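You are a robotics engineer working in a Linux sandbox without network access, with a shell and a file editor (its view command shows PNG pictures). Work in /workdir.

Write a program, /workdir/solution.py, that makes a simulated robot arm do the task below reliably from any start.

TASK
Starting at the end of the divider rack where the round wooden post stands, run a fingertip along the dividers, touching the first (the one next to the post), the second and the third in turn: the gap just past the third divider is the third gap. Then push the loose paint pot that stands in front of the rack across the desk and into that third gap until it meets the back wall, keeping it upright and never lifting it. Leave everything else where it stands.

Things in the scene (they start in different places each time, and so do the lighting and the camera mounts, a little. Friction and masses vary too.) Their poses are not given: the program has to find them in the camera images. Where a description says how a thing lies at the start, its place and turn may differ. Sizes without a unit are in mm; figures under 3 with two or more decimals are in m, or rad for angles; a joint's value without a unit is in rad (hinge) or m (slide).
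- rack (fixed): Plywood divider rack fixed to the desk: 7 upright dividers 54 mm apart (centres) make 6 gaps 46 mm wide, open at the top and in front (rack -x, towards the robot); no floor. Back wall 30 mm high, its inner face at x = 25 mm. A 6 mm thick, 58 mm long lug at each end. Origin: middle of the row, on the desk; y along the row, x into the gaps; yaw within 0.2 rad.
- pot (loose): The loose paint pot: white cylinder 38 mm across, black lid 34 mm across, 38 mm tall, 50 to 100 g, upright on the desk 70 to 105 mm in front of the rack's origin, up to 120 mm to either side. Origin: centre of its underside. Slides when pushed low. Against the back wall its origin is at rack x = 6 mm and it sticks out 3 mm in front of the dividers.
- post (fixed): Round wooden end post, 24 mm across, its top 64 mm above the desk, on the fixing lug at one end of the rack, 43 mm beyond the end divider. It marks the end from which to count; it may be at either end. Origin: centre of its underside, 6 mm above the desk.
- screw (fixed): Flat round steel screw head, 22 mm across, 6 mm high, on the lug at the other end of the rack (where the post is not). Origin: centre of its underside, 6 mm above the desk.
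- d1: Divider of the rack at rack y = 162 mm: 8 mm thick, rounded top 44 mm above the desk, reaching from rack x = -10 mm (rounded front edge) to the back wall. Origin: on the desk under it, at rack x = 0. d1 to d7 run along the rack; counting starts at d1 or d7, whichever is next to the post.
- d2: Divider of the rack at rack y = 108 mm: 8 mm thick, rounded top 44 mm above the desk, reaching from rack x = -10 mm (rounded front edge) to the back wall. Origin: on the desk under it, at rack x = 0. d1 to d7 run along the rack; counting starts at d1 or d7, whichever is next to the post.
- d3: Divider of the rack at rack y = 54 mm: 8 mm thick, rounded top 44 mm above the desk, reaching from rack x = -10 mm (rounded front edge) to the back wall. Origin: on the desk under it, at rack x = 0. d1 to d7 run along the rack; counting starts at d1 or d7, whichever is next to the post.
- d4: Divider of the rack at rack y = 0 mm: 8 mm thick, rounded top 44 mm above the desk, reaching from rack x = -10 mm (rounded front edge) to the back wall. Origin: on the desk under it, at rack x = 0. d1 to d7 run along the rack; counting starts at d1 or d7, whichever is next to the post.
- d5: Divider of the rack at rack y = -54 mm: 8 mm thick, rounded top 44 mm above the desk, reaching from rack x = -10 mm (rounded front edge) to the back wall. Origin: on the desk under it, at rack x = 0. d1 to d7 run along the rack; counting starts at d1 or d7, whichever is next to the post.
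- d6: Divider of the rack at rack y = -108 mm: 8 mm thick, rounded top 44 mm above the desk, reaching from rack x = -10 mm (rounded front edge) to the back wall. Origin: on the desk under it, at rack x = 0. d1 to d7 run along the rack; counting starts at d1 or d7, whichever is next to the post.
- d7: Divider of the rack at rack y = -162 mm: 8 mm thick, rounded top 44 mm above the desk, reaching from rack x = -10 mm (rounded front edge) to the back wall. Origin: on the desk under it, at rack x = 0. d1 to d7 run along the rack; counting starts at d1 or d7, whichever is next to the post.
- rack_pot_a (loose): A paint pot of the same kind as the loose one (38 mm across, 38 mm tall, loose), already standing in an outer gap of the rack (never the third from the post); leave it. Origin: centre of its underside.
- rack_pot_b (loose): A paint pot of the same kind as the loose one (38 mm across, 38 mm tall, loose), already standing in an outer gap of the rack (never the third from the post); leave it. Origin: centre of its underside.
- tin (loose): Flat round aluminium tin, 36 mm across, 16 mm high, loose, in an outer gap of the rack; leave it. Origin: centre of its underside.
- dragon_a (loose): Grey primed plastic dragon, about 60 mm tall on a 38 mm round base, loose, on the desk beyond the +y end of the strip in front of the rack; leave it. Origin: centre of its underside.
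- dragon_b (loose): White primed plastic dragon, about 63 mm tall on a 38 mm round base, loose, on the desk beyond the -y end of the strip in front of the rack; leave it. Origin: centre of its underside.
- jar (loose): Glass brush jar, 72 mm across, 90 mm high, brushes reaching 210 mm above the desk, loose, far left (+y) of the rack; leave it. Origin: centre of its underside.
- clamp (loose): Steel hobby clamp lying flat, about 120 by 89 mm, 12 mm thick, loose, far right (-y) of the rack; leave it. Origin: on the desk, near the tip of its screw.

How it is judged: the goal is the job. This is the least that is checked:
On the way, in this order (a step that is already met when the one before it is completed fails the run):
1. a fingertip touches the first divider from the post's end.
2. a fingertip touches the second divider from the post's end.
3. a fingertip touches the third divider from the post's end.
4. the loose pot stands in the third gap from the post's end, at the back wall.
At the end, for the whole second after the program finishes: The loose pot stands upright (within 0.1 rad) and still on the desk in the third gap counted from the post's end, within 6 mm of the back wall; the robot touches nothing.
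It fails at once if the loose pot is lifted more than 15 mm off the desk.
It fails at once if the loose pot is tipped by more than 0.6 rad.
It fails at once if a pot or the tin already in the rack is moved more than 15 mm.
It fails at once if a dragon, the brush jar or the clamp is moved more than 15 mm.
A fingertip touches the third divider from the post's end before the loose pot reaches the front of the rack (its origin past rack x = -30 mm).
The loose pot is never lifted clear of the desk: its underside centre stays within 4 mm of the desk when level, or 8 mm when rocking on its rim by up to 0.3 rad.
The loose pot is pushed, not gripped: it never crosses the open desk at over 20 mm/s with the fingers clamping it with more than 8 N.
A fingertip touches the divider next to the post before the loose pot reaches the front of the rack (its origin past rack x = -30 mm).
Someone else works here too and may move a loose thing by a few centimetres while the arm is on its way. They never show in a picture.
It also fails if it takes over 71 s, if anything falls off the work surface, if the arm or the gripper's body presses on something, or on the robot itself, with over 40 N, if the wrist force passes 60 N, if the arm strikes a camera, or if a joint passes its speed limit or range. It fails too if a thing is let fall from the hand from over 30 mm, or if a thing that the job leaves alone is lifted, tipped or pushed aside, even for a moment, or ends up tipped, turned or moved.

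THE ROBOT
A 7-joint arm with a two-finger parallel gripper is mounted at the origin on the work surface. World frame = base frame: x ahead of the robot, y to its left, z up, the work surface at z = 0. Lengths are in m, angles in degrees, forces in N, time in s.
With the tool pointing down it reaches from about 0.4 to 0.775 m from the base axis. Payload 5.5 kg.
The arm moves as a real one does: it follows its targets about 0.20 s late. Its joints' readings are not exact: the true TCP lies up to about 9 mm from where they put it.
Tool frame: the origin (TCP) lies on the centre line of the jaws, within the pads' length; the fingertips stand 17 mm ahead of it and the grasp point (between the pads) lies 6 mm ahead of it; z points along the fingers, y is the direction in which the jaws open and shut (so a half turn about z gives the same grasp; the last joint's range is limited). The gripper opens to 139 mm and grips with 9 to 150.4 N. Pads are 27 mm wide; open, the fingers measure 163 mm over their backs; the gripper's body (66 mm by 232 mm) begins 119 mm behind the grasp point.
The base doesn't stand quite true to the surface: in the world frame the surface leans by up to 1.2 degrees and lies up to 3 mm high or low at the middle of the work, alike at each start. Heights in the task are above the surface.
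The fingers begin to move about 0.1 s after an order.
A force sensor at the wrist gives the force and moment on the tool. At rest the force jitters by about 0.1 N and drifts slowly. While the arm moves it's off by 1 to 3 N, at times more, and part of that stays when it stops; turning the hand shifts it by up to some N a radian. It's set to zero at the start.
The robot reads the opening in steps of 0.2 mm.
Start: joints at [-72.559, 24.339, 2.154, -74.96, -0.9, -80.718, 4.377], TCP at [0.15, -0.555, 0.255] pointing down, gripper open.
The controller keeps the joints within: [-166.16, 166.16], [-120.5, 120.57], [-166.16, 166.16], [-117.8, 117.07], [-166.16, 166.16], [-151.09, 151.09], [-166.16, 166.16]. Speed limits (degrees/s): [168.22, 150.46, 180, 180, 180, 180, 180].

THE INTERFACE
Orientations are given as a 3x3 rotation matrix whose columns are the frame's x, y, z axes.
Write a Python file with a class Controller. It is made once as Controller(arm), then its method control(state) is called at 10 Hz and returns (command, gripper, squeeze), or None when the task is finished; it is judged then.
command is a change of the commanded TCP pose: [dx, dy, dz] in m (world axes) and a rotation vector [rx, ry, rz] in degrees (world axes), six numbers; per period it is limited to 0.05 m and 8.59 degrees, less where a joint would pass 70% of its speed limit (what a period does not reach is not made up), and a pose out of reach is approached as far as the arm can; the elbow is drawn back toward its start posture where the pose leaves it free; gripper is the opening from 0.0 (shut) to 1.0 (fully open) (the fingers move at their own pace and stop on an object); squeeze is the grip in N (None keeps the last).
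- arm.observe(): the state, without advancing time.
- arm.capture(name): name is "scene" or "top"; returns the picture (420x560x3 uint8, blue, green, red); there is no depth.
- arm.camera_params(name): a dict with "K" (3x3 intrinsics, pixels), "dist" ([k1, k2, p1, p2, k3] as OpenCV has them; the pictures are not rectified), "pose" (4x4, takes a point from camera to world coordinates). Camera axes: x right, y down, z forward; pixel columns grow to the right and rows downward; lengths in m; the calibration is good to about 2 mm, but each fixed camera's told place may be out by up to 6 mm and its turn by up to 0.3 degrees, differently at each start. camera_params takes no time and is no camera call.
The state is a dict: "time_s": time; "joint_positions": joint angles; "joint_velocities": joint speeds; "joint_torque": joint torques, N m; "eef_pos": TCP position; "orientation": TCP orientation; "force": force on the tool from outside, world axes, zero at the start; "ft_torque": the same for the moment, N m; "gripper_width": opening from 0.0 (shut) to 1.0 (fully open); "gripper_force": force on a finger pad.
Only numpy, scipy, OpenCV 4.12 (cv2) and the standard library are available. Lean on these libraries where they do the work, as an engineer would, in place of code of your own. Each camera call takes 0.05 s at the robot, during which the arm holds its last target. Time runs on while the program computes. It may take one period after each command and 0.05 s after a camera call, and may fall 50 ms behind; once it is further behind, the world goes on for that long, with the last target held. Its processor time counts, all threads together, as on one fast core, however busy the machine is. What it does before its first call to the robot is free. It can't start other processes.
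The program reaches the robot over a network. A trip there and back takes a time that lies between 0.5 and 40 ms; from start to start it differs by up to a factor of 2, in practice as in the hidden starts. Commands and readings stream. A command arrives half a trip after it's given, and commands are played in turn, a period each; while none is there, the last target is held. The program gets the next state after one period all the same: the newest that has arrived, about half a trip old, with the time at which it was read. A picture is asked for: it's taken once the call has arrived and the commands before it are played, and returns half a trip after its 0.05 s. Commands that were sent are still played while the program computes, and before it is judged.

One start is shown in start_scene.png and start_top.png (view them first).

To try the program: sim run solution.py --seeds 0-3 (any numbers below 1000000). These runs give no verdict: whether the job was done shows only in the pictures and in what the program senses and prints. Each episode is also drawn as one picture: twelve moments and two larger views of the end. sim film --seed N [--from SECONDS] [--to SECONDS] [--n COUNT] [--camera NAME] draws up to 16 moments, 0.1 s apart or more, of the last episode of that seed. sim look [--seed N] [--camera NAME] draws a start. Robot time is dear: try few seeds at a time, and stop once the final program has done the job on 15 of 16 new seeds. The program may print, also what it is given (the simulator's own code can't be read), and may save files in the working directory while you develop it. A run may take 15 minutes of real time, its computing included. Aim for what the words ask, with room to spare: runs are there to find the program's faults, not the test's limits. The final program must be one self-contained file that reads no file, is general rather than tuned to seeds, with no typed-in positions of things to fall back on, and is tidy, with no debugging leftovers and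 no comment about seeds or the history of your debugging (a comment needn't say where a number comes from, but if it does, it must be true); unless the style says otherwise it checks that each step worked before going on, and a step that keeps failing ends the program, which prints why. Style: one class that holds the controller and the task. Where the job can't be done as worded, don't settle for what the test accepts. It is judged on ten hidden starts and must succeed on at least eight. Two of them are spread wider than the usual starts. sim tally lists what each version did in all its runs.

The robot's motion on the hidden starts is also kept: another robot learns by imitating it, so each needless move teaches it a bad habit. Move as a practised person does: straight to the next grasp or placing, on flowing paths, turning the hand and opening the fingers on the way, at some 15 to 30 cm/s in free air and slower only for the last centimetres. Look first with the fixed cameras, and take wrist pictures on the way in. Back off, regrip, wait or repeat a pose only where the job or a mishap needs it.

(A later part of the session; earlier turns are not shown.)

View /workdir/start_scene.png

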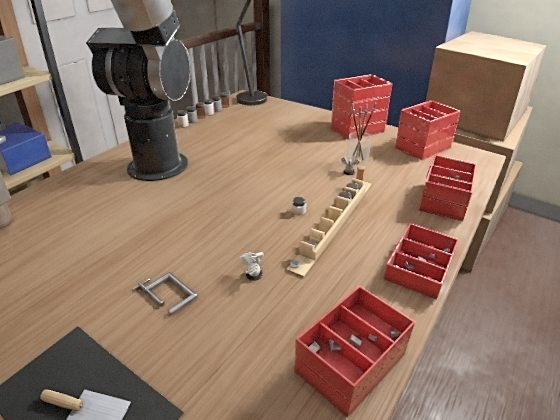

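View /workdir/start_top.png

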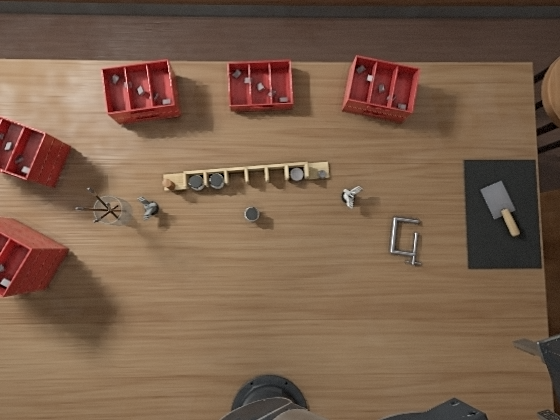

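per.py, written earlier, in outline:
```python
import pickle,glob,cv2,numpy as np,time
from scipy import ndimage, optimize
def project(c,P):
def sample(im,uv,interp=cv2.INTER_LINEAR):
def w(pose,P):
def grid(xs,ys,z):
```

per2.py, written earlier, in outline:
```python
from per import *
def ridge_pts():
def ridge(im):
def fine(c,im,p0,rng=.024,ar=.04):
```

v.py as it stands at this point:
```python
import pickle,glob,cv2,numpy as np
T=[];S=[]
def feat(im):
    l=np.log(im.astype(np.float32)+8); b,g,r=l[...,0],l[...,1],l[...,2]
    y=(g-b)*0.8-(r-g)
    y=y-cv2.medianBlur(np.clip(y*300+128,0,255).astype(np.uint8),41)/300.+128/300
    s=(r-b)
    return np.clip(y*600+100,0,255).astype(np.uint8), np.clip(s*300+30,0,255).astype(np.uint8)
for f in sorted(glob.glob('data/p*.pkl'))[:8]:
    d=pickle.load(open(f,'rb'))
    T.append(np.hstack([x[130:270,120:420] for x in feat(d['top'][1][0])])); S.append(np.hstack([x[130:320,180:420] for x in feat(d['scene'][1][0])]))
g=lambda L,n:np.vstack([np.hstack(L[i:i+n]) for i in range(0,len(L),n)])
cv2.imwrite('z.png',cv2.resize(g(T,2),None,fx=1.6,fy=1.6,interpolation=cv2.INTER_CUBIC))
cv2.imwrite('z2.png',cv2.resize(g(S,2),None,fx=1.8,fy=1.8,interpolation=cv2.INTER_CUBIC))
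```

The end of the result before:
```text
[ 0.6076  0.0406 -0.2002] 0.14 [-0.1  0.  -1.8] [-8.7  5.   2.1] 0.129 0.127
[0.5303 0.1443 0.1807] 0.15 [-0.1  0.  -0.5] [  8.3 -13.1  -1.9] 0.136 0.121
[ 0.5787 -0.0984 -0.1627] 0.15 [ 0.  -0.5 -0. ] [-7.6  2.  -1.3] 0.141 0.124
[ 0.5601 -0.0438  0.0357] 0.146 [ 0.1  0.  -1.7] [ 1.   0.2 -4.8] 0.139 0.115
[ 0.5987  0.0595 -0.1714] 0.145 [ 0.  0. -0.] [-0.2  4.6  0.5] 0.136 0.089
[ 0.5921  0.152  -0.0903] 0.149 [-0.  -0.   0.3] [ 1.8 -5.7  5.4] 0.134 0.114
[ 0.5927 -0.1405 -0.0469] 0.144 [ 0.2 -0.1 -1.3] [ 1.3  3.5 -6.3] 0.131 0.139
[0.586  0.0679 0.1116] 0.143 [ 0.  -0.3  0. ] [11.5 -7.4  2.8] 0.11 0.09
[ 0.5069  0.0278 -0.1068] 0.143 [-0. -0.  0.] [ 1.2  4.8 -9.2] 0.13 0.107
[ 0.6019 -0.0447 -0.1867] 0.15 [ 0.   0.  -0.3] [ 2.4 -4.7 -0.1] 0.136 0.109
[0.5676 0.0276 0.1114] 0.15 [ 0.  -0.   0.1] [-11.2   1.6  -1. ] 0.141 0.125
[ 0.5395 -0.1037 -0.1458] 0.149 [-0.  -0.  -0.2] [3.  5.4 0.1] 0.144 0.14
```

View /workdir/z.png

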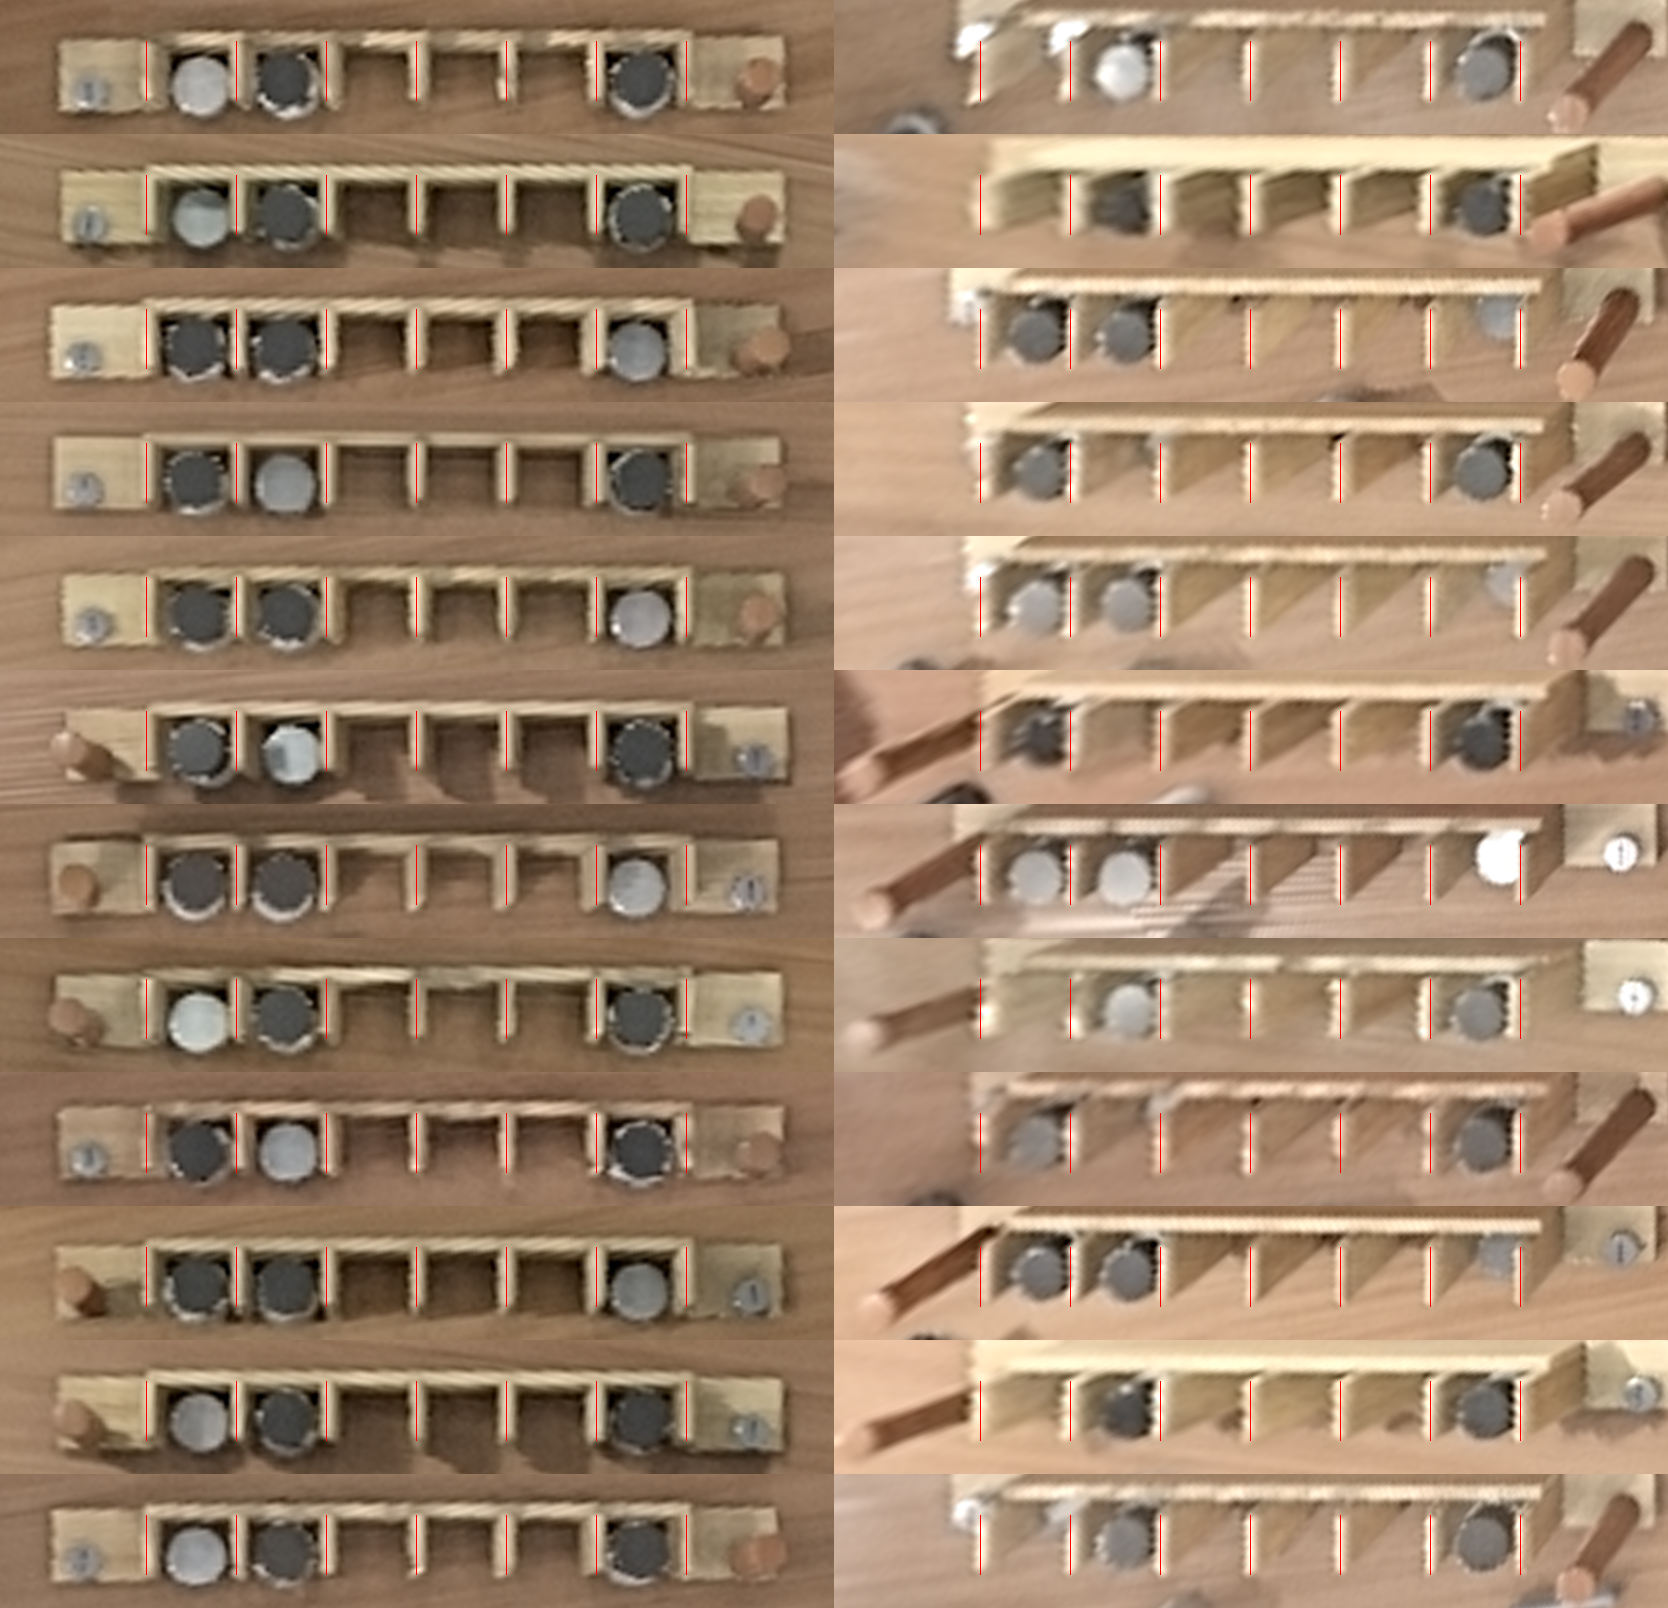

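```bash
cd /workdir; (sed '/^if __name__/,$d' per.py; sed '/^if __name__/,$d; /^from per/d' per2.py; cat <<'E'
from scipy.spatial.transform import Rotation as Rot
def down(a): return Rot.from_euler('z',a).as_matrix()@np.diag([1.,-1,-1])
class Controller:
    def __init__(s,arm):
        s.arm=arm; s.c={n:arm.camera_params(n) for n in('top','scene')}
        s.pics=[]; s.log=[]; s.st=arm.observe(); s.p=s.st['eef_pos'].copy(); s.R=s.st['orientation'].copy()
        s.g=s.run(); s.grip=0.; s.tag=''
    def snap(s):
        s.pics.append((s.arm.capture('top'),s.arm.capture('scene'),s.arm.observe()))
    def step(s,p,a):
        R=down(a); c=np.r_[p-s.p,np.degrees(Rot.from_matrix(R@s.R.T).as_rotvec())]; s.p=np.array(p); s.R=R; s.a=a
        return c,s.grip,20
    def move(s,p,a,T):
        p0=s.p.copy(); a0=np.arctan2(s.R[1,0],s.R[0,0]); n=int(T*10)
        for i in range(1,n+1):
            u=i/n; u=u*u*(3-2*u); yield s.step(p0+(p-p0)*u,a0+(a-a0)*u)
    def run(s):
        s.snap(); im=s.pics[0][0]; r,_=fine(s.c['top'],im,coarse(s.c['top'],im)[1:]); s.r=r
        P=lambda x,y,z:w(r,[x,y,z+.017]); a=r[2]
        yield from s.move(P(.008,-.162,.12),a,3.5)
        yield from s.move(s.p,a,.5); s.snap()
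        yield from s.move(P(.008,-.162,.06),a,1)
        yield from s.move(s.p,a,.5); s.snap()
        s.tag='down'; f0=s.st['force'].copy()
        while s.st['force'][2]-f0[2]<2 and s.p[2]>.04: yield s.step(s.p-[0,0,.0008],a)
        s.tag='hold'
        yield from s.move(s.p,a,1); s.snap()
        s.tag='up'
        for i in range(12): yield s.step(s.p+[0,0,.0003],a)
        s.tag='free'
        yield from s.move(P(.008,-.162,.08),a,.7)
        s.grip=.15
        yield from s.move(P(-.13,-.05,.08),a,1.2)
        yield from s.move(P(-.13,-.05,.02),a,1.)
        yield from s.move(s.p,a,.5); s.snap()
        yield from s.move(s.p,a+1.,1.2)
        yield from s.move(s.p,a+1.,.5); s.snap()
        yield from s.move(s.p,a-1.,2)
        yield from s.move(s.p,a-1.,.5); s.snap()
        pickle.dump((s.c,s.r,s.pics,s.log),open('data/h0.pkl','wb'))
    def control(s,st):
        s.st=st; s.log.append((s.tag,s.p.copy(),st)); return next(s.g,None)
E
) > probe2.py; sim run probe2.py --seeds 0; cat > v.py <<'E'
from per2 import *
c,r,pics,log=pickle.load(open('data/h0.pkl','rb'))
np.set_printoptions(suppress=True,linewidth=200)
for tag,p,st in log: print(tag,round(st['time_s'],2),(p*1e3).round(1),((st['eef_pos']-p)*1e3).round(1),st['force'].round(2),st['ft_torque'].round(3),round(st['gripper_width']*139,1))
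o=[]
for t,s,st in pics[1:]:
    tip=st['eef_pos']+st['orientation'][:,2]*.017
    u,v=project(c['scene'],tip).astype(int)
    a=cv2.resize(s[v-80:v+30,u-50:u+50],None,fx=6,fy=6,interpolation=cv2.INTER_CUBIC); 
    q=(project(c['scene'],tip)-[u-50,v-80]+.5)*6
    cv2.circle(a,tuple(q.astype(int)),3,(0,0,255),-1); o.append(a)
cv2.imwrite('z.png',np.vstack([np.hstack(o[:3]),np.hstack(o[3:])]))
cv2.imwrite('z2.png',np.vstack([np.hstack([p[0] for p in pics[3:6]]),np.hstack([p[1] for p in pics[3:6]])]))
E
python3 v.py
```

View /workdir/z.png

View /workdir/z2.png

```text
seed 0: ran (19.53 s, 0.09 s of it while the program computed)
  peaks (forces smoothed over 0.04 s; joint_speed as a share of its limit): {'wrist_N': 40.79, 'joint_speed': 0.4}
seed 0 drawn, picture: /workdir/pics/film_13_0.png
1 run
 0.0 [ 150.5 -554.6  255.2] [0. 0. 0.] [0. 0. 0.] [-0.002 -0.001 -0.003] 139.0
 0.33 [ 151.5 -553.5  255. ] [-1.  -1.1  0.3] [-0.05  0.1  -0.01] [-0.006 -0.002 -0.001] 139.0
 0.42 [ 154.6 -550.5  254.1] [-4.1 -4.   1.2] [-0.39 -0.43  0.3 ] [-0.047  0.029 -0.005] 127.2
 0.53 [ 159.5 -545.6  252.8] [-8.1 -7.8  2.1] [-0.5  -0.37 -0.69] [-0.042  0.05  -0.003] 100.2
 0.62 [ 166.1 -538.9  251. ] [-12.  -11.7   3.1] [-0.93 -0.23 -0.35] [-0.044  0.049 -0.005] 71.0
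 0.72 [ 174.4 -530.5  248.7] [-15.7 -15.4   4.2] [-1.11 -0.98 -0.26] [-0.032  0.053 -0.002] 41.7
 0.82 [ 184.3 -520.6  246. ] [-18.8 -19.    5.3] [-1.15 -0.6   0.21] [-0.029  0.036 -0.005] 12.3
 0.93 [ 195.5 -509.4  242.9] [-21.7 -22.2   6.3] [-0.59 -0.62 -0.82] [-0.029  0.041  0.001] 1.5
 1.02 [ 207.9 -496.8  239.5] [-24.5 -25.3   7.2] [ 0.88  0.39 -0.02] [-0.027  0.026 -0.001] 0.5
 1.12 [ 221.6 -483.1  235.8] [-27.1 -28.1   7.9] [-0.62  0.3  -0.01] [-0.021  0.036 -0.004] 0.5
 1.23 [ 236.2 -468.4  231.8] [-29.5 -30.6   8.6] [-0.22 -0.13 -0.08] [-0.04   0.039 -0.003] 0.5
 1.32 [ 251.8 -452.7  227.5] [-31.6 -32.9   9.3] [-1.43 -0.05 -0.38] [-0.029  0.036 -0.002] 0.5
 1.43 [ 268.1 -436.3  223.1] [-33.5 -34.9   9.8] [-0.44 -0.49 -1.42] [-0.018  0.033  0.003] 0.5
 1.52 [ 285.2 -419.2  218.4] [-35.2 -36.7  10.3] [-1.26  0.51  0.28] [-0.009  0.018  0.004] 0.5
 1.62 [ 302.7 -401.5  213.6] [-36.5 -38.2  10.9] [-0.47  0.81  1.04] [-0.007  0.029  0.004] 0.5
 1.73 [ 320.7 -383.4  208.7] [-37.7 -39.3  11.2] [-0.15  0.76 -0.43] [-0.011  0.033  0.002] 0.5
 1.82 [ 339.  -365.   203.7] [-38.6 -40.3  11.5] [-0.71  0.17  0.2 ] [-0.006  0.017  0.   ] 0.5
 1.93 [ 357.5 -346.4  198.7] [-39.2 -40.9  11.7] [ 0.49  0.35 -0.04] [-0.009  0.017  0.   ] 0.5
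 2.02 [ 376.  -327.8  193.6] [-39.6 -41.3  11.9] [ 0.02  0.19 -0.64] [-0.     0.019 -0.002] 0.5
 2.12 [ 394.5 -309.2  188.5] [-39.7 -41.3  12.1] [-1.67  0.2  -0.05] [-0.001  0.02  -0.001] 0.5
 2.23 [ 412.7 -290.8  183.5] [-39.4 -41.4  12.9] [-1.61 -0.4   0.61] [0.007 0.026 0.006] 0.5
 2.33 [ 430.7 -272.8  178.6] [-38.9 -41.   13.3] [-0.75  1.04  0.54] [0.009 0.025 0.   ] 0.5
 2.42 [ 448.3 -255.1  173.8] [-38.3 -40.3  13.1] [-0.91  0.12 -1.01] [0.01  0.023 0.008] 0.5
 2.52 [ 465.3 -238.   169.2] [-37.9 -38.8  12.3] [-2.33 -0.36 -0.34] [0.018 0.03  0.006] 0.5
 2.62 [ 481.7 -221.5  164.7] [-37.2 -37.4  11.7] [-0.81 -0.52 -0.27] [0.011 0.012 0.01 ] 0.5
 2.73 [ 497.2 -205.9  160.4] [-35.7 -35.8  11.3] [-0.32  0.7  -1.53] [0.007 0.013 0.004] 0.5
 2.83 [ 511.9 -191.1  156.4] [-34.  -34.   10.8] [-1.32  0.53  0.08] [0.012 0.016 0.011] 0.5
 2.92 [ 525.5 -177.4  152.7] [-32.1 -31.8  10.2] [ 0.15 -0.36 -0.42] [0.022 0.002 0.002] 0.5
 3.02 [ 538.  -164.9  149.3] [-29.8 -29.4   9.5] [-1.24 -1.26  1.35] [0.021 0.008 0.018] 0.5
 3.12 [ 549.2 -153.6  146.2] [-27.1 -26.9   8.7] [-1.11  0.16 -0.35] [0.025 0.011 0.008] 0.5
 3.23 [ 559.  -143.8  143.5] [-23.6 -24.4   7.5] [-1.19 -1.25  0.19] [0.022 0.005 0.014] 0.5
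 3.33 [ 567.3 -135.4  141.3] [-20.3 -21.5   6.1] [-0.05 -1.16 -0.44] [ 0.022 -0.016  0.008] 0.5
 3.42 [ 574.  -128.7  139.5] [-17.2 -18.2   5. ] [-1.63 -0.24  0.28] [0.021 0.01  0.014] 0.5
 3.52 [ 578.9 -123.8  138.1] [-13.8 -14.6   3.9] [-0.65 -0.23 -0.85] [0.017 0.006 0.019] 0.5
 3.62 [ 581.9 -120.7  137.3] [ -9.7 -10.    2.9] [-1.46 -0.3  -1.13] [ 0.041 -0.019  0.013] 0.5
 3.73 [ 583.  -119.7  137. ] [-5.5 -5.6  1.7] [-1.68 -0.1  -0.28] [ 0.046 -0.016  0.012] 0.5
 3.83 [ 583.  -119.7  137. ] [-2.5 -3.   0.9] [-0.81 -0.28 -0.26] [ 0.038 -0.015  0.005] 0.5
 3.92 [ 583.  -119.7  137. ] [-1.  -1.8  0.5] [-1.5  -0.16 -0.38] [0.017 0.012 0.01 ] 0.5
 4.03 [ 583.  -119.7  137. ] [-0.4 -1.3  0.6] [-1.64 -0.18 -0.06] [0.007 0.032 0.013] 0.5
 4.12 [ 583.  -119.7  137. ] [-0.1 -1.   0.7] [-1.58 -0.5  -0.01] [-0.     0.031  0.018] 0.5
 4.22 [ 583.  -119.7  137. ] [-0.1 -0.9  0.6] [-1.43 -0.5  -0.  ] [-0.011  0.032  0.016] 0.5
 4.47 [ 583.  -119.7  135.3] [-0.  -0.4  1.9] [-1.36 -0.13 -0.26] [-0.007  0.02   0.005] 0.5
 4.58 [ 583.  -119.7  130.8] [-0.3 -0.3  6.2] [-1.28 -0.34 -0.03] [0.001 0.005 0.011] 0.5
 4.67 [ 583.  -119.7  124. ] [-0.  -0.6 11.5] [-1.58 -0.81  0.36] [-0.008  0.033  0.01 ] 0.5
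 4.78 [ 583.  -119.7  115.9] [ 0.7 -0.7 15.8] [-1.66 -1.03  0.7 ] [-0.023  0.014  0.01 ] 0.5
 4.88 [ 583.  -119.7  107. ] [ 0.4 -0.5 18. ] [-1.5  -0.95  0.13] [-0.004  0.04   0.014] 0.5
 4.97 [ 583.  -119.7   98.1] [ 0.1 -0.4 18.9] [-1.41 -0.91 -0.01] [-0.012  0.036  0.005] 0.5
 5.08 [ 583.  -119.7   90. ] [ 0.  -0.3 18.5] [-1.42 -1.   -0.71] [-0.012  0.024  0.013] 0.5
 5.17 [ 583.  -119.7   83.2] [-0.1 -0.2 16.6] [-1.81 -1.63 -0.53] [-0.01   0.034  0.017] 0.5
 5.28 [ 583.  -119.7   78.7] [-0.2 -0.2 13.1] [-1.46 -1.06 -0.54] [-0.008  0.024  0.006] 0.5
 5.38 [ 583.  -119.7   77. ] [-0.3 -0.3  8.2] [-1.55 -0.2  -0.36] [-0.004  0.022  0.01 ] 0.5
 5.47 [ 583.  -119.7   77. ] [-0.3 -0.2  3.6] [-1.6  -0.5  -0.47] [-0.007  0.028  0.012] 0.5
 5.58 [ 583.  -119.7   77. ] [-0.2 -0.3  1.4] [-1.52 -0.42 -0.39] [-0.01   0.025  0.001] 0.5
 5.67 [ 583.  -119.7   77. ] [-0.4 -0.3  0.6] [-1.17 -0.47  0.01] [-0.017  0.022  0.015] 0.5
 5.78 [ 583.  -119.7   77. ] [-0.7 -0.3  0.3] [-1.55 -0.51  0.05] [-0.006  0.049  0.014] 0.5
 5.88 [ 583.  -119.7   77. ] [-0.4 -0.3  0.3] [-1.32 -0.61  0.06] [-0.008  0.019  0.004] 0.5
down 6.12 [ 583.  -119.7   76.2] [-0.1 -0.3  1. ] [-1.39 -0.37 -0.15] [-0.003  0.022  0.015] 0.5
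down 6.22 [ 583.  -119.7   75.4] [-0.1 -0.3  1.7] [-1.59 -0.57 -0.14] [-0.006  0.032  0.01 ] 0.5
down 6.33 [ 583.  -119.7   74.6] [ 0.  -0.4  2. ] [-1.54 -0.65  0.17] [-0.014  0.034  0.02 ] 0.5
down 6.42 [ 583.  -119.7   73.8] [-0.  -0.5  2. ] [-1.66 -0.5  -0.33] [-0.009  0.032  0.018] 0.5
down 6.53 [ 583.  -119.7   73. ] [-0.  -0.4  1.9] [-1.66 -0.65 -0.14] [-0.007  0.033 -0.   ] 0.5
down 6.62 [ 583.  -119.7   72.2] [-0.  -0.4  1.9] [-1.71 -0.4   0.04] [-0.008  0.03   0.007] 0.5
down 6.72 [ 583.  -119.7   71.4] [-0.  -0.3  2. ] [-1.21 -0.39  0.09] [-0.     0.027  0.008] 0.5
down 6.83 [ 583.  -119.7   70.6] [-0.  -0.3  2. ] [-1.34 -0.38 -0.04] [-0.013  0.029  0.01 ] 0.5
down 6.92 [ 583.  -119.7   69.8] [ 0.  -0.3  2. ] [-1.75 -0.12  0.12] [0.005 0.031 0.016] 0.5
down 7.03 [ 583.  -119.7   69. ] [ 0.  -0.3  2. ] [-1.48 -0.51 -0.15] [0.    0.032 0.006] 0.5
down 7.12 [ 583.  -119.7   68.2] [-0.  -0.4  2. ] [-1.72 -0.39  0.13] [-0.002  0.032  0.012] 0.5
down 7.22 [ 583.  -119.7   67.4] [ 0.  -0.3  2. ] [-1.46 -0.24 -0.04] [-0.001  0.027  0.012] 0.5
down 7.33 [ 583.  -119.7   66.6] [-0.  -0.4  2. ] [-1.17 -0.37 -0.06] [-0.018  0.032  0.013] 0.5
down 7.42 [ 583.  -119.7   65.8] [ 0.  -0.3  2. ] [-1.6  -0.39 -0.17] [-0.006  0.029  0.015] 0.5
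down 7.53 [ 583.  -119.7   65. ] [ 0.  -0.4  2. ] [-1.23 -0.35 -0.08] [-0.012  0.022  0.011] 0.5
down 7.62 [ 583.  -119.7   64.2] [ 0.  -0.3  2. ] [-1.38 -0.29 -0.33] [-0.002  0.024  0.012] 0.5
down 7.72 [ 583.  -119.7   63.4] [ 0.  -0.4  2. ] [-1.51 -0.27 -0.22] [-0.004  0.025  0.008] 0.5
down 7.83 [ 583.  -119.7   62.6] [ 0.  -0.4  2.2] [-3.6   1.86 14.96] [ 0.494  0.728 -0.005] 0.5
hold 7.92 [ 583.  -119.7   62.6] [ 0.1 -0.4  2.1] [-6.41  3.2  23.83] [ 0.808  1.551 -0.035] 0.5
hold 8.03 [ 583.  -119.7   62.6] [ 0.1 -0.3  2.1] [-8.1   3.89 30.21] [ 1.027  2.054 -0.053] 0.5
hold 8.12 [ 583.  -119.7   62.6] [ 0.1 -0.4  2. ] [-8.8   4.35 32.17] [ 1.098  2.25  -0.061] 0.5
hold 8.22 [ 583.  -119.7   62.6] [ 0.1 -0.4  2.1] [-9.21  4.42 33.28] [ 1.138  2.397 -0.057] 0.5
hold 8.32 [ 583.  -119.7   62.6] [ 0.1 -0.4  2.1] [-9.84  4.48 34.03] [ 1.19   2.557 -0.067] 0.5
hold 8.43 [ 583.  -119.7   62.6] [ 0.1 -0.4  2. ] [-10.33   4.82  34.69] [ 1.23   2.725 -0.064] 0.5
hold 8.53 [ 583.  -119.7   62.6] [ 0.1 -0.4  2. ] [-11.07   5.04  35.42] [ 1.272  2.872 -0.066] 0.5
hold 8.62 [ 583.  -119.7   62.6] [ 0.1 -0.4  2. ] [-11.42   5.08  35.92] [ 1.312  3.022 -0.072] 0.5
hold 8.72 [ 583.  -119.7   62.6] [ 0.1 -0.4  2. ] [-11.9    5.35  36.57] [ 1.356  3.174 -0.078] 0.5
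hold 8.82 [ 583.  -119.7   62.6] [ 0.1 -0.4  2.1] [-12.55   5.46  37.13] [ 1.397  3.316 -0.081] 0.5
up 9.07 [ 583.  -119.7   62.9] [ 0.1 -0.5  1.7] [-13.48   5.7   38.51] [ 1.461  3.605 -0.084] 0.5
up 9.18 [ 583.  -119.7   63.2] [ 0.1 -0.4  1.5] [-13.48   5.45  36.27] [ 1.413  3.58  -0.081] 0.5
up 9.28 [ 583.  -119.7   63.5] [ 0.1 -0.4  1.2] [-12.12   4.93  31.79] [ 1.248  3.184 -0.076] 0.5
up 9.38 [ 583.  -119.7   63.8] [ 0.1 -0.4  0.9] [-10.98   4.23  27.47] [ 1.086  2.883 -0.069] 0.5
up 9.47 [ 583.  -119.7   64.1] [ 0.1 -0.4  0.7] [-9.88  3.51 22.84] [ 0.924  2.554 -0.058] 0.5
up 9.57 [ 583.  -119.7   64.4] [ 0.1 -0.4  0.4] [-8.83  2.77 18.19] [ 0.777  2.229 -0.046] 0.5
up 9.68 [ 583.  -119.7   64.7] [ 0.1 -0.4  0.2] [-7.85  1.91 13.76] [ 0.608  1.891 -0.046] 0.5
up 9.78 [ 583.  -119.7   65. ] [ 0.2 -0.4 -0.1] [-6.74  1.31  9.3 ] [ 0.458  1.57  -0.027] 0.5
up 9.88 [ 583.  -119.7   65.3] [ 0.2 -0.4 -0.3] [-5.6   0.8   4.91] [ 0.299  1.25  -0.023] 0.5
up 9.97 [ 583.  -119.7   65.6] [ 0.4 -0.4 -0.4] [-1.84 -0.52 -0.05] [-0.019  0.043  0.008] 0.5
up 10.07 [ 583.  -119.7   65.9] [ 0.9 -0.5 -0.4] [-1.47 -0.4   0.06] [-0.011  0.021  0.013] 0.5
up 10.18 [ 583.  -119.7   66.2] [ 0.5 -0.4 -0.5] [-1.37 -0.35 -0.02] [-0.009  0.037  0.011] 0.5
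free 10.28 [ 583.  -119.7   67.9] [ 0.2 -0.4 -2.1] [-1.47 -0.72 -0.11] [-0.019  0.023  0.01 ] 0.5
free 10.38 [ 583.  -119.7   72.3] [-0.1 -0.3 -6.1] [-1.33 -0.61 -0.1 ] [-0.011  0.015  0.007] 0.5
free 10.47 [ 583.  -119.7   78.3] [ -0.6  -0.2 -11. ] [-1.23 -0.4  -0.63] [-0.002  0.026  0.013] 0.5
free 10.57 [ 583.  -119.7   84.9] [ -0.6  -0.2 -13.6] [-1.62 -0.7  -0.24] [-0.008  0.034  0.014] 0.5
free 10.68 [ 583.  -119.7   90.9] [ -0.2  -0.3 -13.5] [-1.22 -0.79  0.54] [-0.009  0.027  0.013] 0.5
free 10.78 [ 583.  -119.7   95.3] [  0.2  -0.4 -11.1] [-2.05 -0.99  0.34] [-0.006  0.033  0.011] 0.5
free 10.88 [ 583.  -119.7   97. ] [ 0.4 -0.4 -7. ] [-1.7  -0.76  0.17] [-0.005  0.038  0.012] 0.5
free 10.97 [ 580.7 -117.    97. ] [ 2.7 -3.1 -2.7] [-1.18 -0.85  0.39] [-0.015  0.014  0.016] 0.5
free 11.07 [ 574.6 -109.5   97. ] [  8.3 -10.1  -0.8] [-1.27 -0.85 -0.06] [-0.065  0.001  0.016] 12.0
free 11.18 [565.4 -98.2  97. ] [ 14.2 -18.5  -0.5] [-1.94 -1.1  -0.29] [-0.099 -0.006  0.017] 19.9
free 11.28 [553.7 -84.   97. ] [ 19.8 -25.8  -0.8] [-1.51 -1.33  0.1 ] [-0.103 -0.03   0.015] 20.6
free 11.38 [540.6 -68.   97. ] [ 24.7 -31.2  -0.4] [-0.97 -1.77 -0.11] [-0.071 -0.034  0.009] 20.9
free 11.47 [526.6 -51.   97. ] [ 28.2 -34.7   0.2] [-0.78 -1.1  -1.86] [-0.051 -0.013  0.015] 20.9
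free 11.57 [512.6 -33.9  97. ] [ 29.9 -36.2   0.6] [-1.12 -0.8   0.13] [-0.033 -0.012  0.01 ] 20.9
free 11.68 [499.5 -17.9  97. ] [ 29.8 -35.8   0.8] [-1.52 -1.48  0.74] [-0.014  0.016  0.013] 20.9
free 11.78 [487.8  -3.7  97. ] [ 27.9 -33.1   1.1] [-1.66 -1.12  0.51] [0.019 0.041 0.011] 20.9
free 11.88 [478.6   7.6  97. ] [ 24.3 -28.5   1.3] [-2.46 -1.1  -0.31] [0.035 0.051 0.01 ] 20.9
free 11.97 [472.4  15.   97. ] [ 18.8 -21.7   1.4] [-1.47 -0.69 -0.42] [0.052 0.084 0.012] 20.9
free 12.07 [470.2  17.7  97. ] [ 11.8 -13.    1.5] [-1.74  0.68 -0.19] [0.088 0.1   0.007] 20.9
free 12.18 [470.2  17.7  95.3] [ 5.5 -5.4  3. ] [-1.98  0.29 -0.32] [0.101 0.112 0.015] 20.9
free 12.28 [470.2  17.7  90.8] [ 2.3 -2.   6.7] [-2.16  0.56  0.23] [0.079 0.09  0.014] 20.9
free 12.38 [470.2  17.7  84. ] [ 1.4 -1.2 11.7] [-1.77 -0.12  0.27] [0.018 0.046 0.012] 20.9
free 12.47 [470.2  17.7  75.9] [ 1.2 -1.1 15.8] [-1.83 -0.13  0.96] [-0.008  0.019  0.006] 20.9
free 12.57 [470.2  17.7  67. ] [ 0.6 -1.  18.1] [-1.38  0.23  0.29] [-0.003  0.03   0.009] 20.9
free 12.68 [470.2  17.7  58.1] [ 0.2 -0.9 18.8] [-1.78 -0.72 -0.06] [-0.002  0.033  0.009] 20.9
free 12.78 [470.2  17.7  50. ] [-0.  -0.7 18.3] [-1.45 -0.19 -0.48] [0.009 0.015 0.014] 20.9
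free 12.88 [470.2  17.7  43.2] [-0.1 -0.5 16.5] [-1.8  -0.32 -0.1 ] [-0.011  0.019  0.011] 20.9
free 12.97 [470.2  17.7  38.7] [-0.2 -0.5 13.1] [-0.91 -0.85  0.07] [-0.002  0.007  0.012] 20.9
free 13.07 [470.2  17.7  37. ] [-0.3 -0.4  8.2] [-0.88 -0.26 -0.47] [0.005 0.013 0.014] 20.9
free 13.18 [470.2  17.7  37. ] [-0.4 -0.4  3.6] [-1.53 -0.37 -0.33] [0.003 0.026 0.017] 20.9
free 13.28 [470.2  17.7  37. ] [-0.2 -0.4  1.4] [-1.69 -0.49 -0.84] [-0.004  0.032  0.006] 20.9
free 13.38 [470.2  17.7  37. ] [ 0.1 -0.4  0.9] [-1.49 -0.48 -0.2 ] [-0.004  0.025  0.016] 20.9
free 13.47 [470.2  17.7  37. ] [ 0.  -0.4  0.7] [-1.84 -0.56 -0.02] [-0.004  0.033  0.005] 20.9
free 13.57 [470.2  17.7  37. ] [-0.2 -0.4  0.5] [-1.6 -0.6 -0.2] [-0.002  0.037  0.011] 20.9
free 13.82 [470.2  17.7  37. ] [-0.4 -0.5  0.1] [-1.59 -0.55  0.03] [0.003 0.02  0.007] 20.9
free 13.93 [470.2  17.7  37. ] [-0.3 -0.4  0.1] [-1.72 -0.78  0.1 ] [-0.006  0.031  0.008] 20.9
free 14.03 [470.2  17.7  37. ] [ 0.  -0.1 -0.1] [-1.71 -0.68  0.14] [ 0.005 -0.007  0.005] 20.9
free 14.12 [470.2  17.7  37. ] [ 0.1  0.2 -0.6] [-1.55 -0.2   0.01] [0.011 0.022 0.005] 20.9
free 14.22 [470.2  17.7  37. ] [-0.   0.2 -0.7] [-1.43 -0.23 -0.2 ] [0.002 0.032 0.006] 20.9
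free 14.32 [470.2  17.7  37. ] [ 0.   0.2 -0.6] [-1.58 -0.5  -0.23] [-0.011  0.031  0.017] 20.9
free 14.43 [470.2  17.7  37. ] [ 0.1  0.2 -0.5] [-2.04 -0.93 -0.43] [-0.024  0.036  0.017] 20.9
free 14.53 [470.2  17.7  37. ] [ 0.   0.1 -0.5] [-1.51 -0.78  0.41] [-0.024  0.025  0.023] 20.9
free 14.62 [470.2  17.7  37. ] [ 0.1  0.1 -0.5] [-1.94 -1.65 -0.18] [-0.027  0.033  0.023] 20.9
free 14.72 [470.2  17.7  37. ] [ 0.1  0.1 -0.4] [-1.88 -2.14  0.15] [-0.04   0.041  0.022] 20.9
free 14.82 [470.2  17.7  37. ] [ 0.2  0.  -0.3] [-2.43 -1.31  0.18] [-0.044  0.033  0.023] 20.9
free 14.93 [470.2  17.7  37. ] [ 0.2 -0.  -0.3] [-1.67 -2.23 -0.54] [-0.044  0.025  0.037] 20.9
free 15.03 [470.2  17.7  37. ] [ 0.3 -0.1 -0.2] [-1.95 -2.01 -0.31] [-0.041  0.033  0.036] 20.9
free 15.12 [470.2  17.7  37. ] [ 0.3 -0.2 -0.2] [-1.96 -1.33  0.03] [-0.007  0.031  0.023] 20.9
free 15.22 [470.2  17.7  37. ] [-0.3 -0.6 -0.1] [-1.94 -1.78  0.03] [-0.054  0.064  0.026] 20.9
free 15.32 [470.2  17.7  37. ] [ 0.1 -0.6  0.5] [-1.84 -1.86 -0.13] [-0.047  0.037  0.029] 20.9
free 15.43 [470.2  17.7  37. ] [ 0.5 -0.4  0.7] [-1.47 -1.89  0.07] [-0.044  0.024  0.023] 20.9
free 15.68 [470.2  17.7  37. ] [ 0.3 -0.2  0.1] [-1.34 -1.92 -0.19] [-0.046  0.039  0.022] 20.9
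free 15.78 [470.2  17.7  37. ] [ 0.2 -0.2  0.3] [-1.51 -1.6  -0.32] [-0.04   0.034  0.028] 20.9
free 15.88 [470.2  17.7  37. ] [ 0.3 -0.5  0.4] [-1.54 -1.77  0.01] [-0.048  0.039  0.033] 20.9
free 15.97 [470.2  17.7  37. ] [ 0.2 -0.6  0.4] [-1.68 -1.35 -0.28] [-0.046  0.038  0.031] 20.9
free 16.07 [470.2  17.7  37. ] [ 0.1 -0.5  0.4] [-1.34 -1.79  0.21] [-0.034  0.034  0.028] 20.9
free 16.18 [470.2  17.7  37. ] [ 0.1 -0.5  0.3] [-1.83 -1.6   0.05] [-0.041  0.028  0.032] 20.9
free 16.27 [470.2  17.7  37. ] [ 0.1 -0.4  0.3] [-1.46 -1.89 -0.29] [-0.034  0.036  0.022] 20.9
free 16.38 [470.2  17.7  37. ] [-0.  -0.4  0.2] [-2.18 -2.04 -0.3 ] [-0.032  0.038  0.019] 20.9
free 16.48 [470.2  17.7  37. ] [ 0.  -0.4  0.2] [-1.9  -0.96 -0.13] [-0.015  0.027  0.012] 20.9
free 16.57 [470.2  17.7  37. ] [-0.  -0.3  0.2] [-2.11 -1.04 -0.18] [-0.023  0.027  0.019] 20.9
free 16.68 [470.2  17.7  37. ] [-0.1 -0.4  0.2] [-1.95 -0.02  0.57] [-0.015  0.029  0.012] 20.9
free 16.77 [470.2  17.7  37. ] [-0.1 -0.3  0.1] [-2.08 -0.29  0.35] [-0.007  0.023  0.004] 20.9
free 16.88 [470.2  17.7  37. ] [-0.1 -0.3  0.1] [-0.91 -0.55  0.38] [-0.004  0.015  0.009] 20.9
free 16.98 [470.2  17.7  37. ] [-0.1 -0.3  0.1] [-1.66 -0.17  0.02] [0.005 0.01  0.003] 20.9
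free 17.07 [470.2  17.7  37. ] [-0.1 -0.3  0.1] [-0.46 -0.73  0.57] [0.012 0.004 0.004] 20.9
free 17.18 [470.2  17.7  37. ] [-0.1 -0.3  0. ] [-0.96  0.23  0.47] [ 0.02   0.004 -0.004] 20.9
free 17.27 [470.2  17.7  37. ] [-0.1 -0.3 -0. ] [-0.32 -0.15  0.07] [ 0.015 -0.006 -0.007] 20.9
free 17.38 [470.2  17.7  37. ] [-0.1 -0.2 -0.1] [-0.65 -0.19 -0.78] [ 0.012 -0.004 -0.002] 20.9
free 17.48 [470.2  17.7  37. ] [-0.1 -0.3 -0. ] [ 0.12  0.64 -0.75] [ 0.01  -0.005 -0.003] 20.9
free 17.57 [470.2  17.7  37. ] [-0.1 -0.3 -0.1] [-0.65  0.67 -0.74] [ 0.024 -0.009 -0.016] 20.9
free 17.68 [470.2  17.7  37. ] [-0.1 -0.3 -0.1] [-0.74  0.49 -0.21] [ 0.013 -0.01   0.003] 20.9
free 17.77 [470.2  17.7  37. ] [-0.1 -0.2 -0.1] [-0.39  0.34 -0.08] [ 0.017 -0.015 -0.003] 20.9
free 17.88 [470.2  17.7  37. ] [-0.   0.  -0.3] [ 0.06  0.43 -0.3 ] [ 0.028 -0.039 -0.   ] 20.9
free 17.98 [470.2  17.7  37. ] [-0.5  0.1 -0.2] [-0.5   0.43  0.11] [ 0.017 -0.002  0.001] 20.9
free 18.07 [470.2  17.7  37. ] [-0.2 -0.1  0.2] [0.02 0.33 0.19] [ 0.017 -0.028 -0.005] 20.9
```

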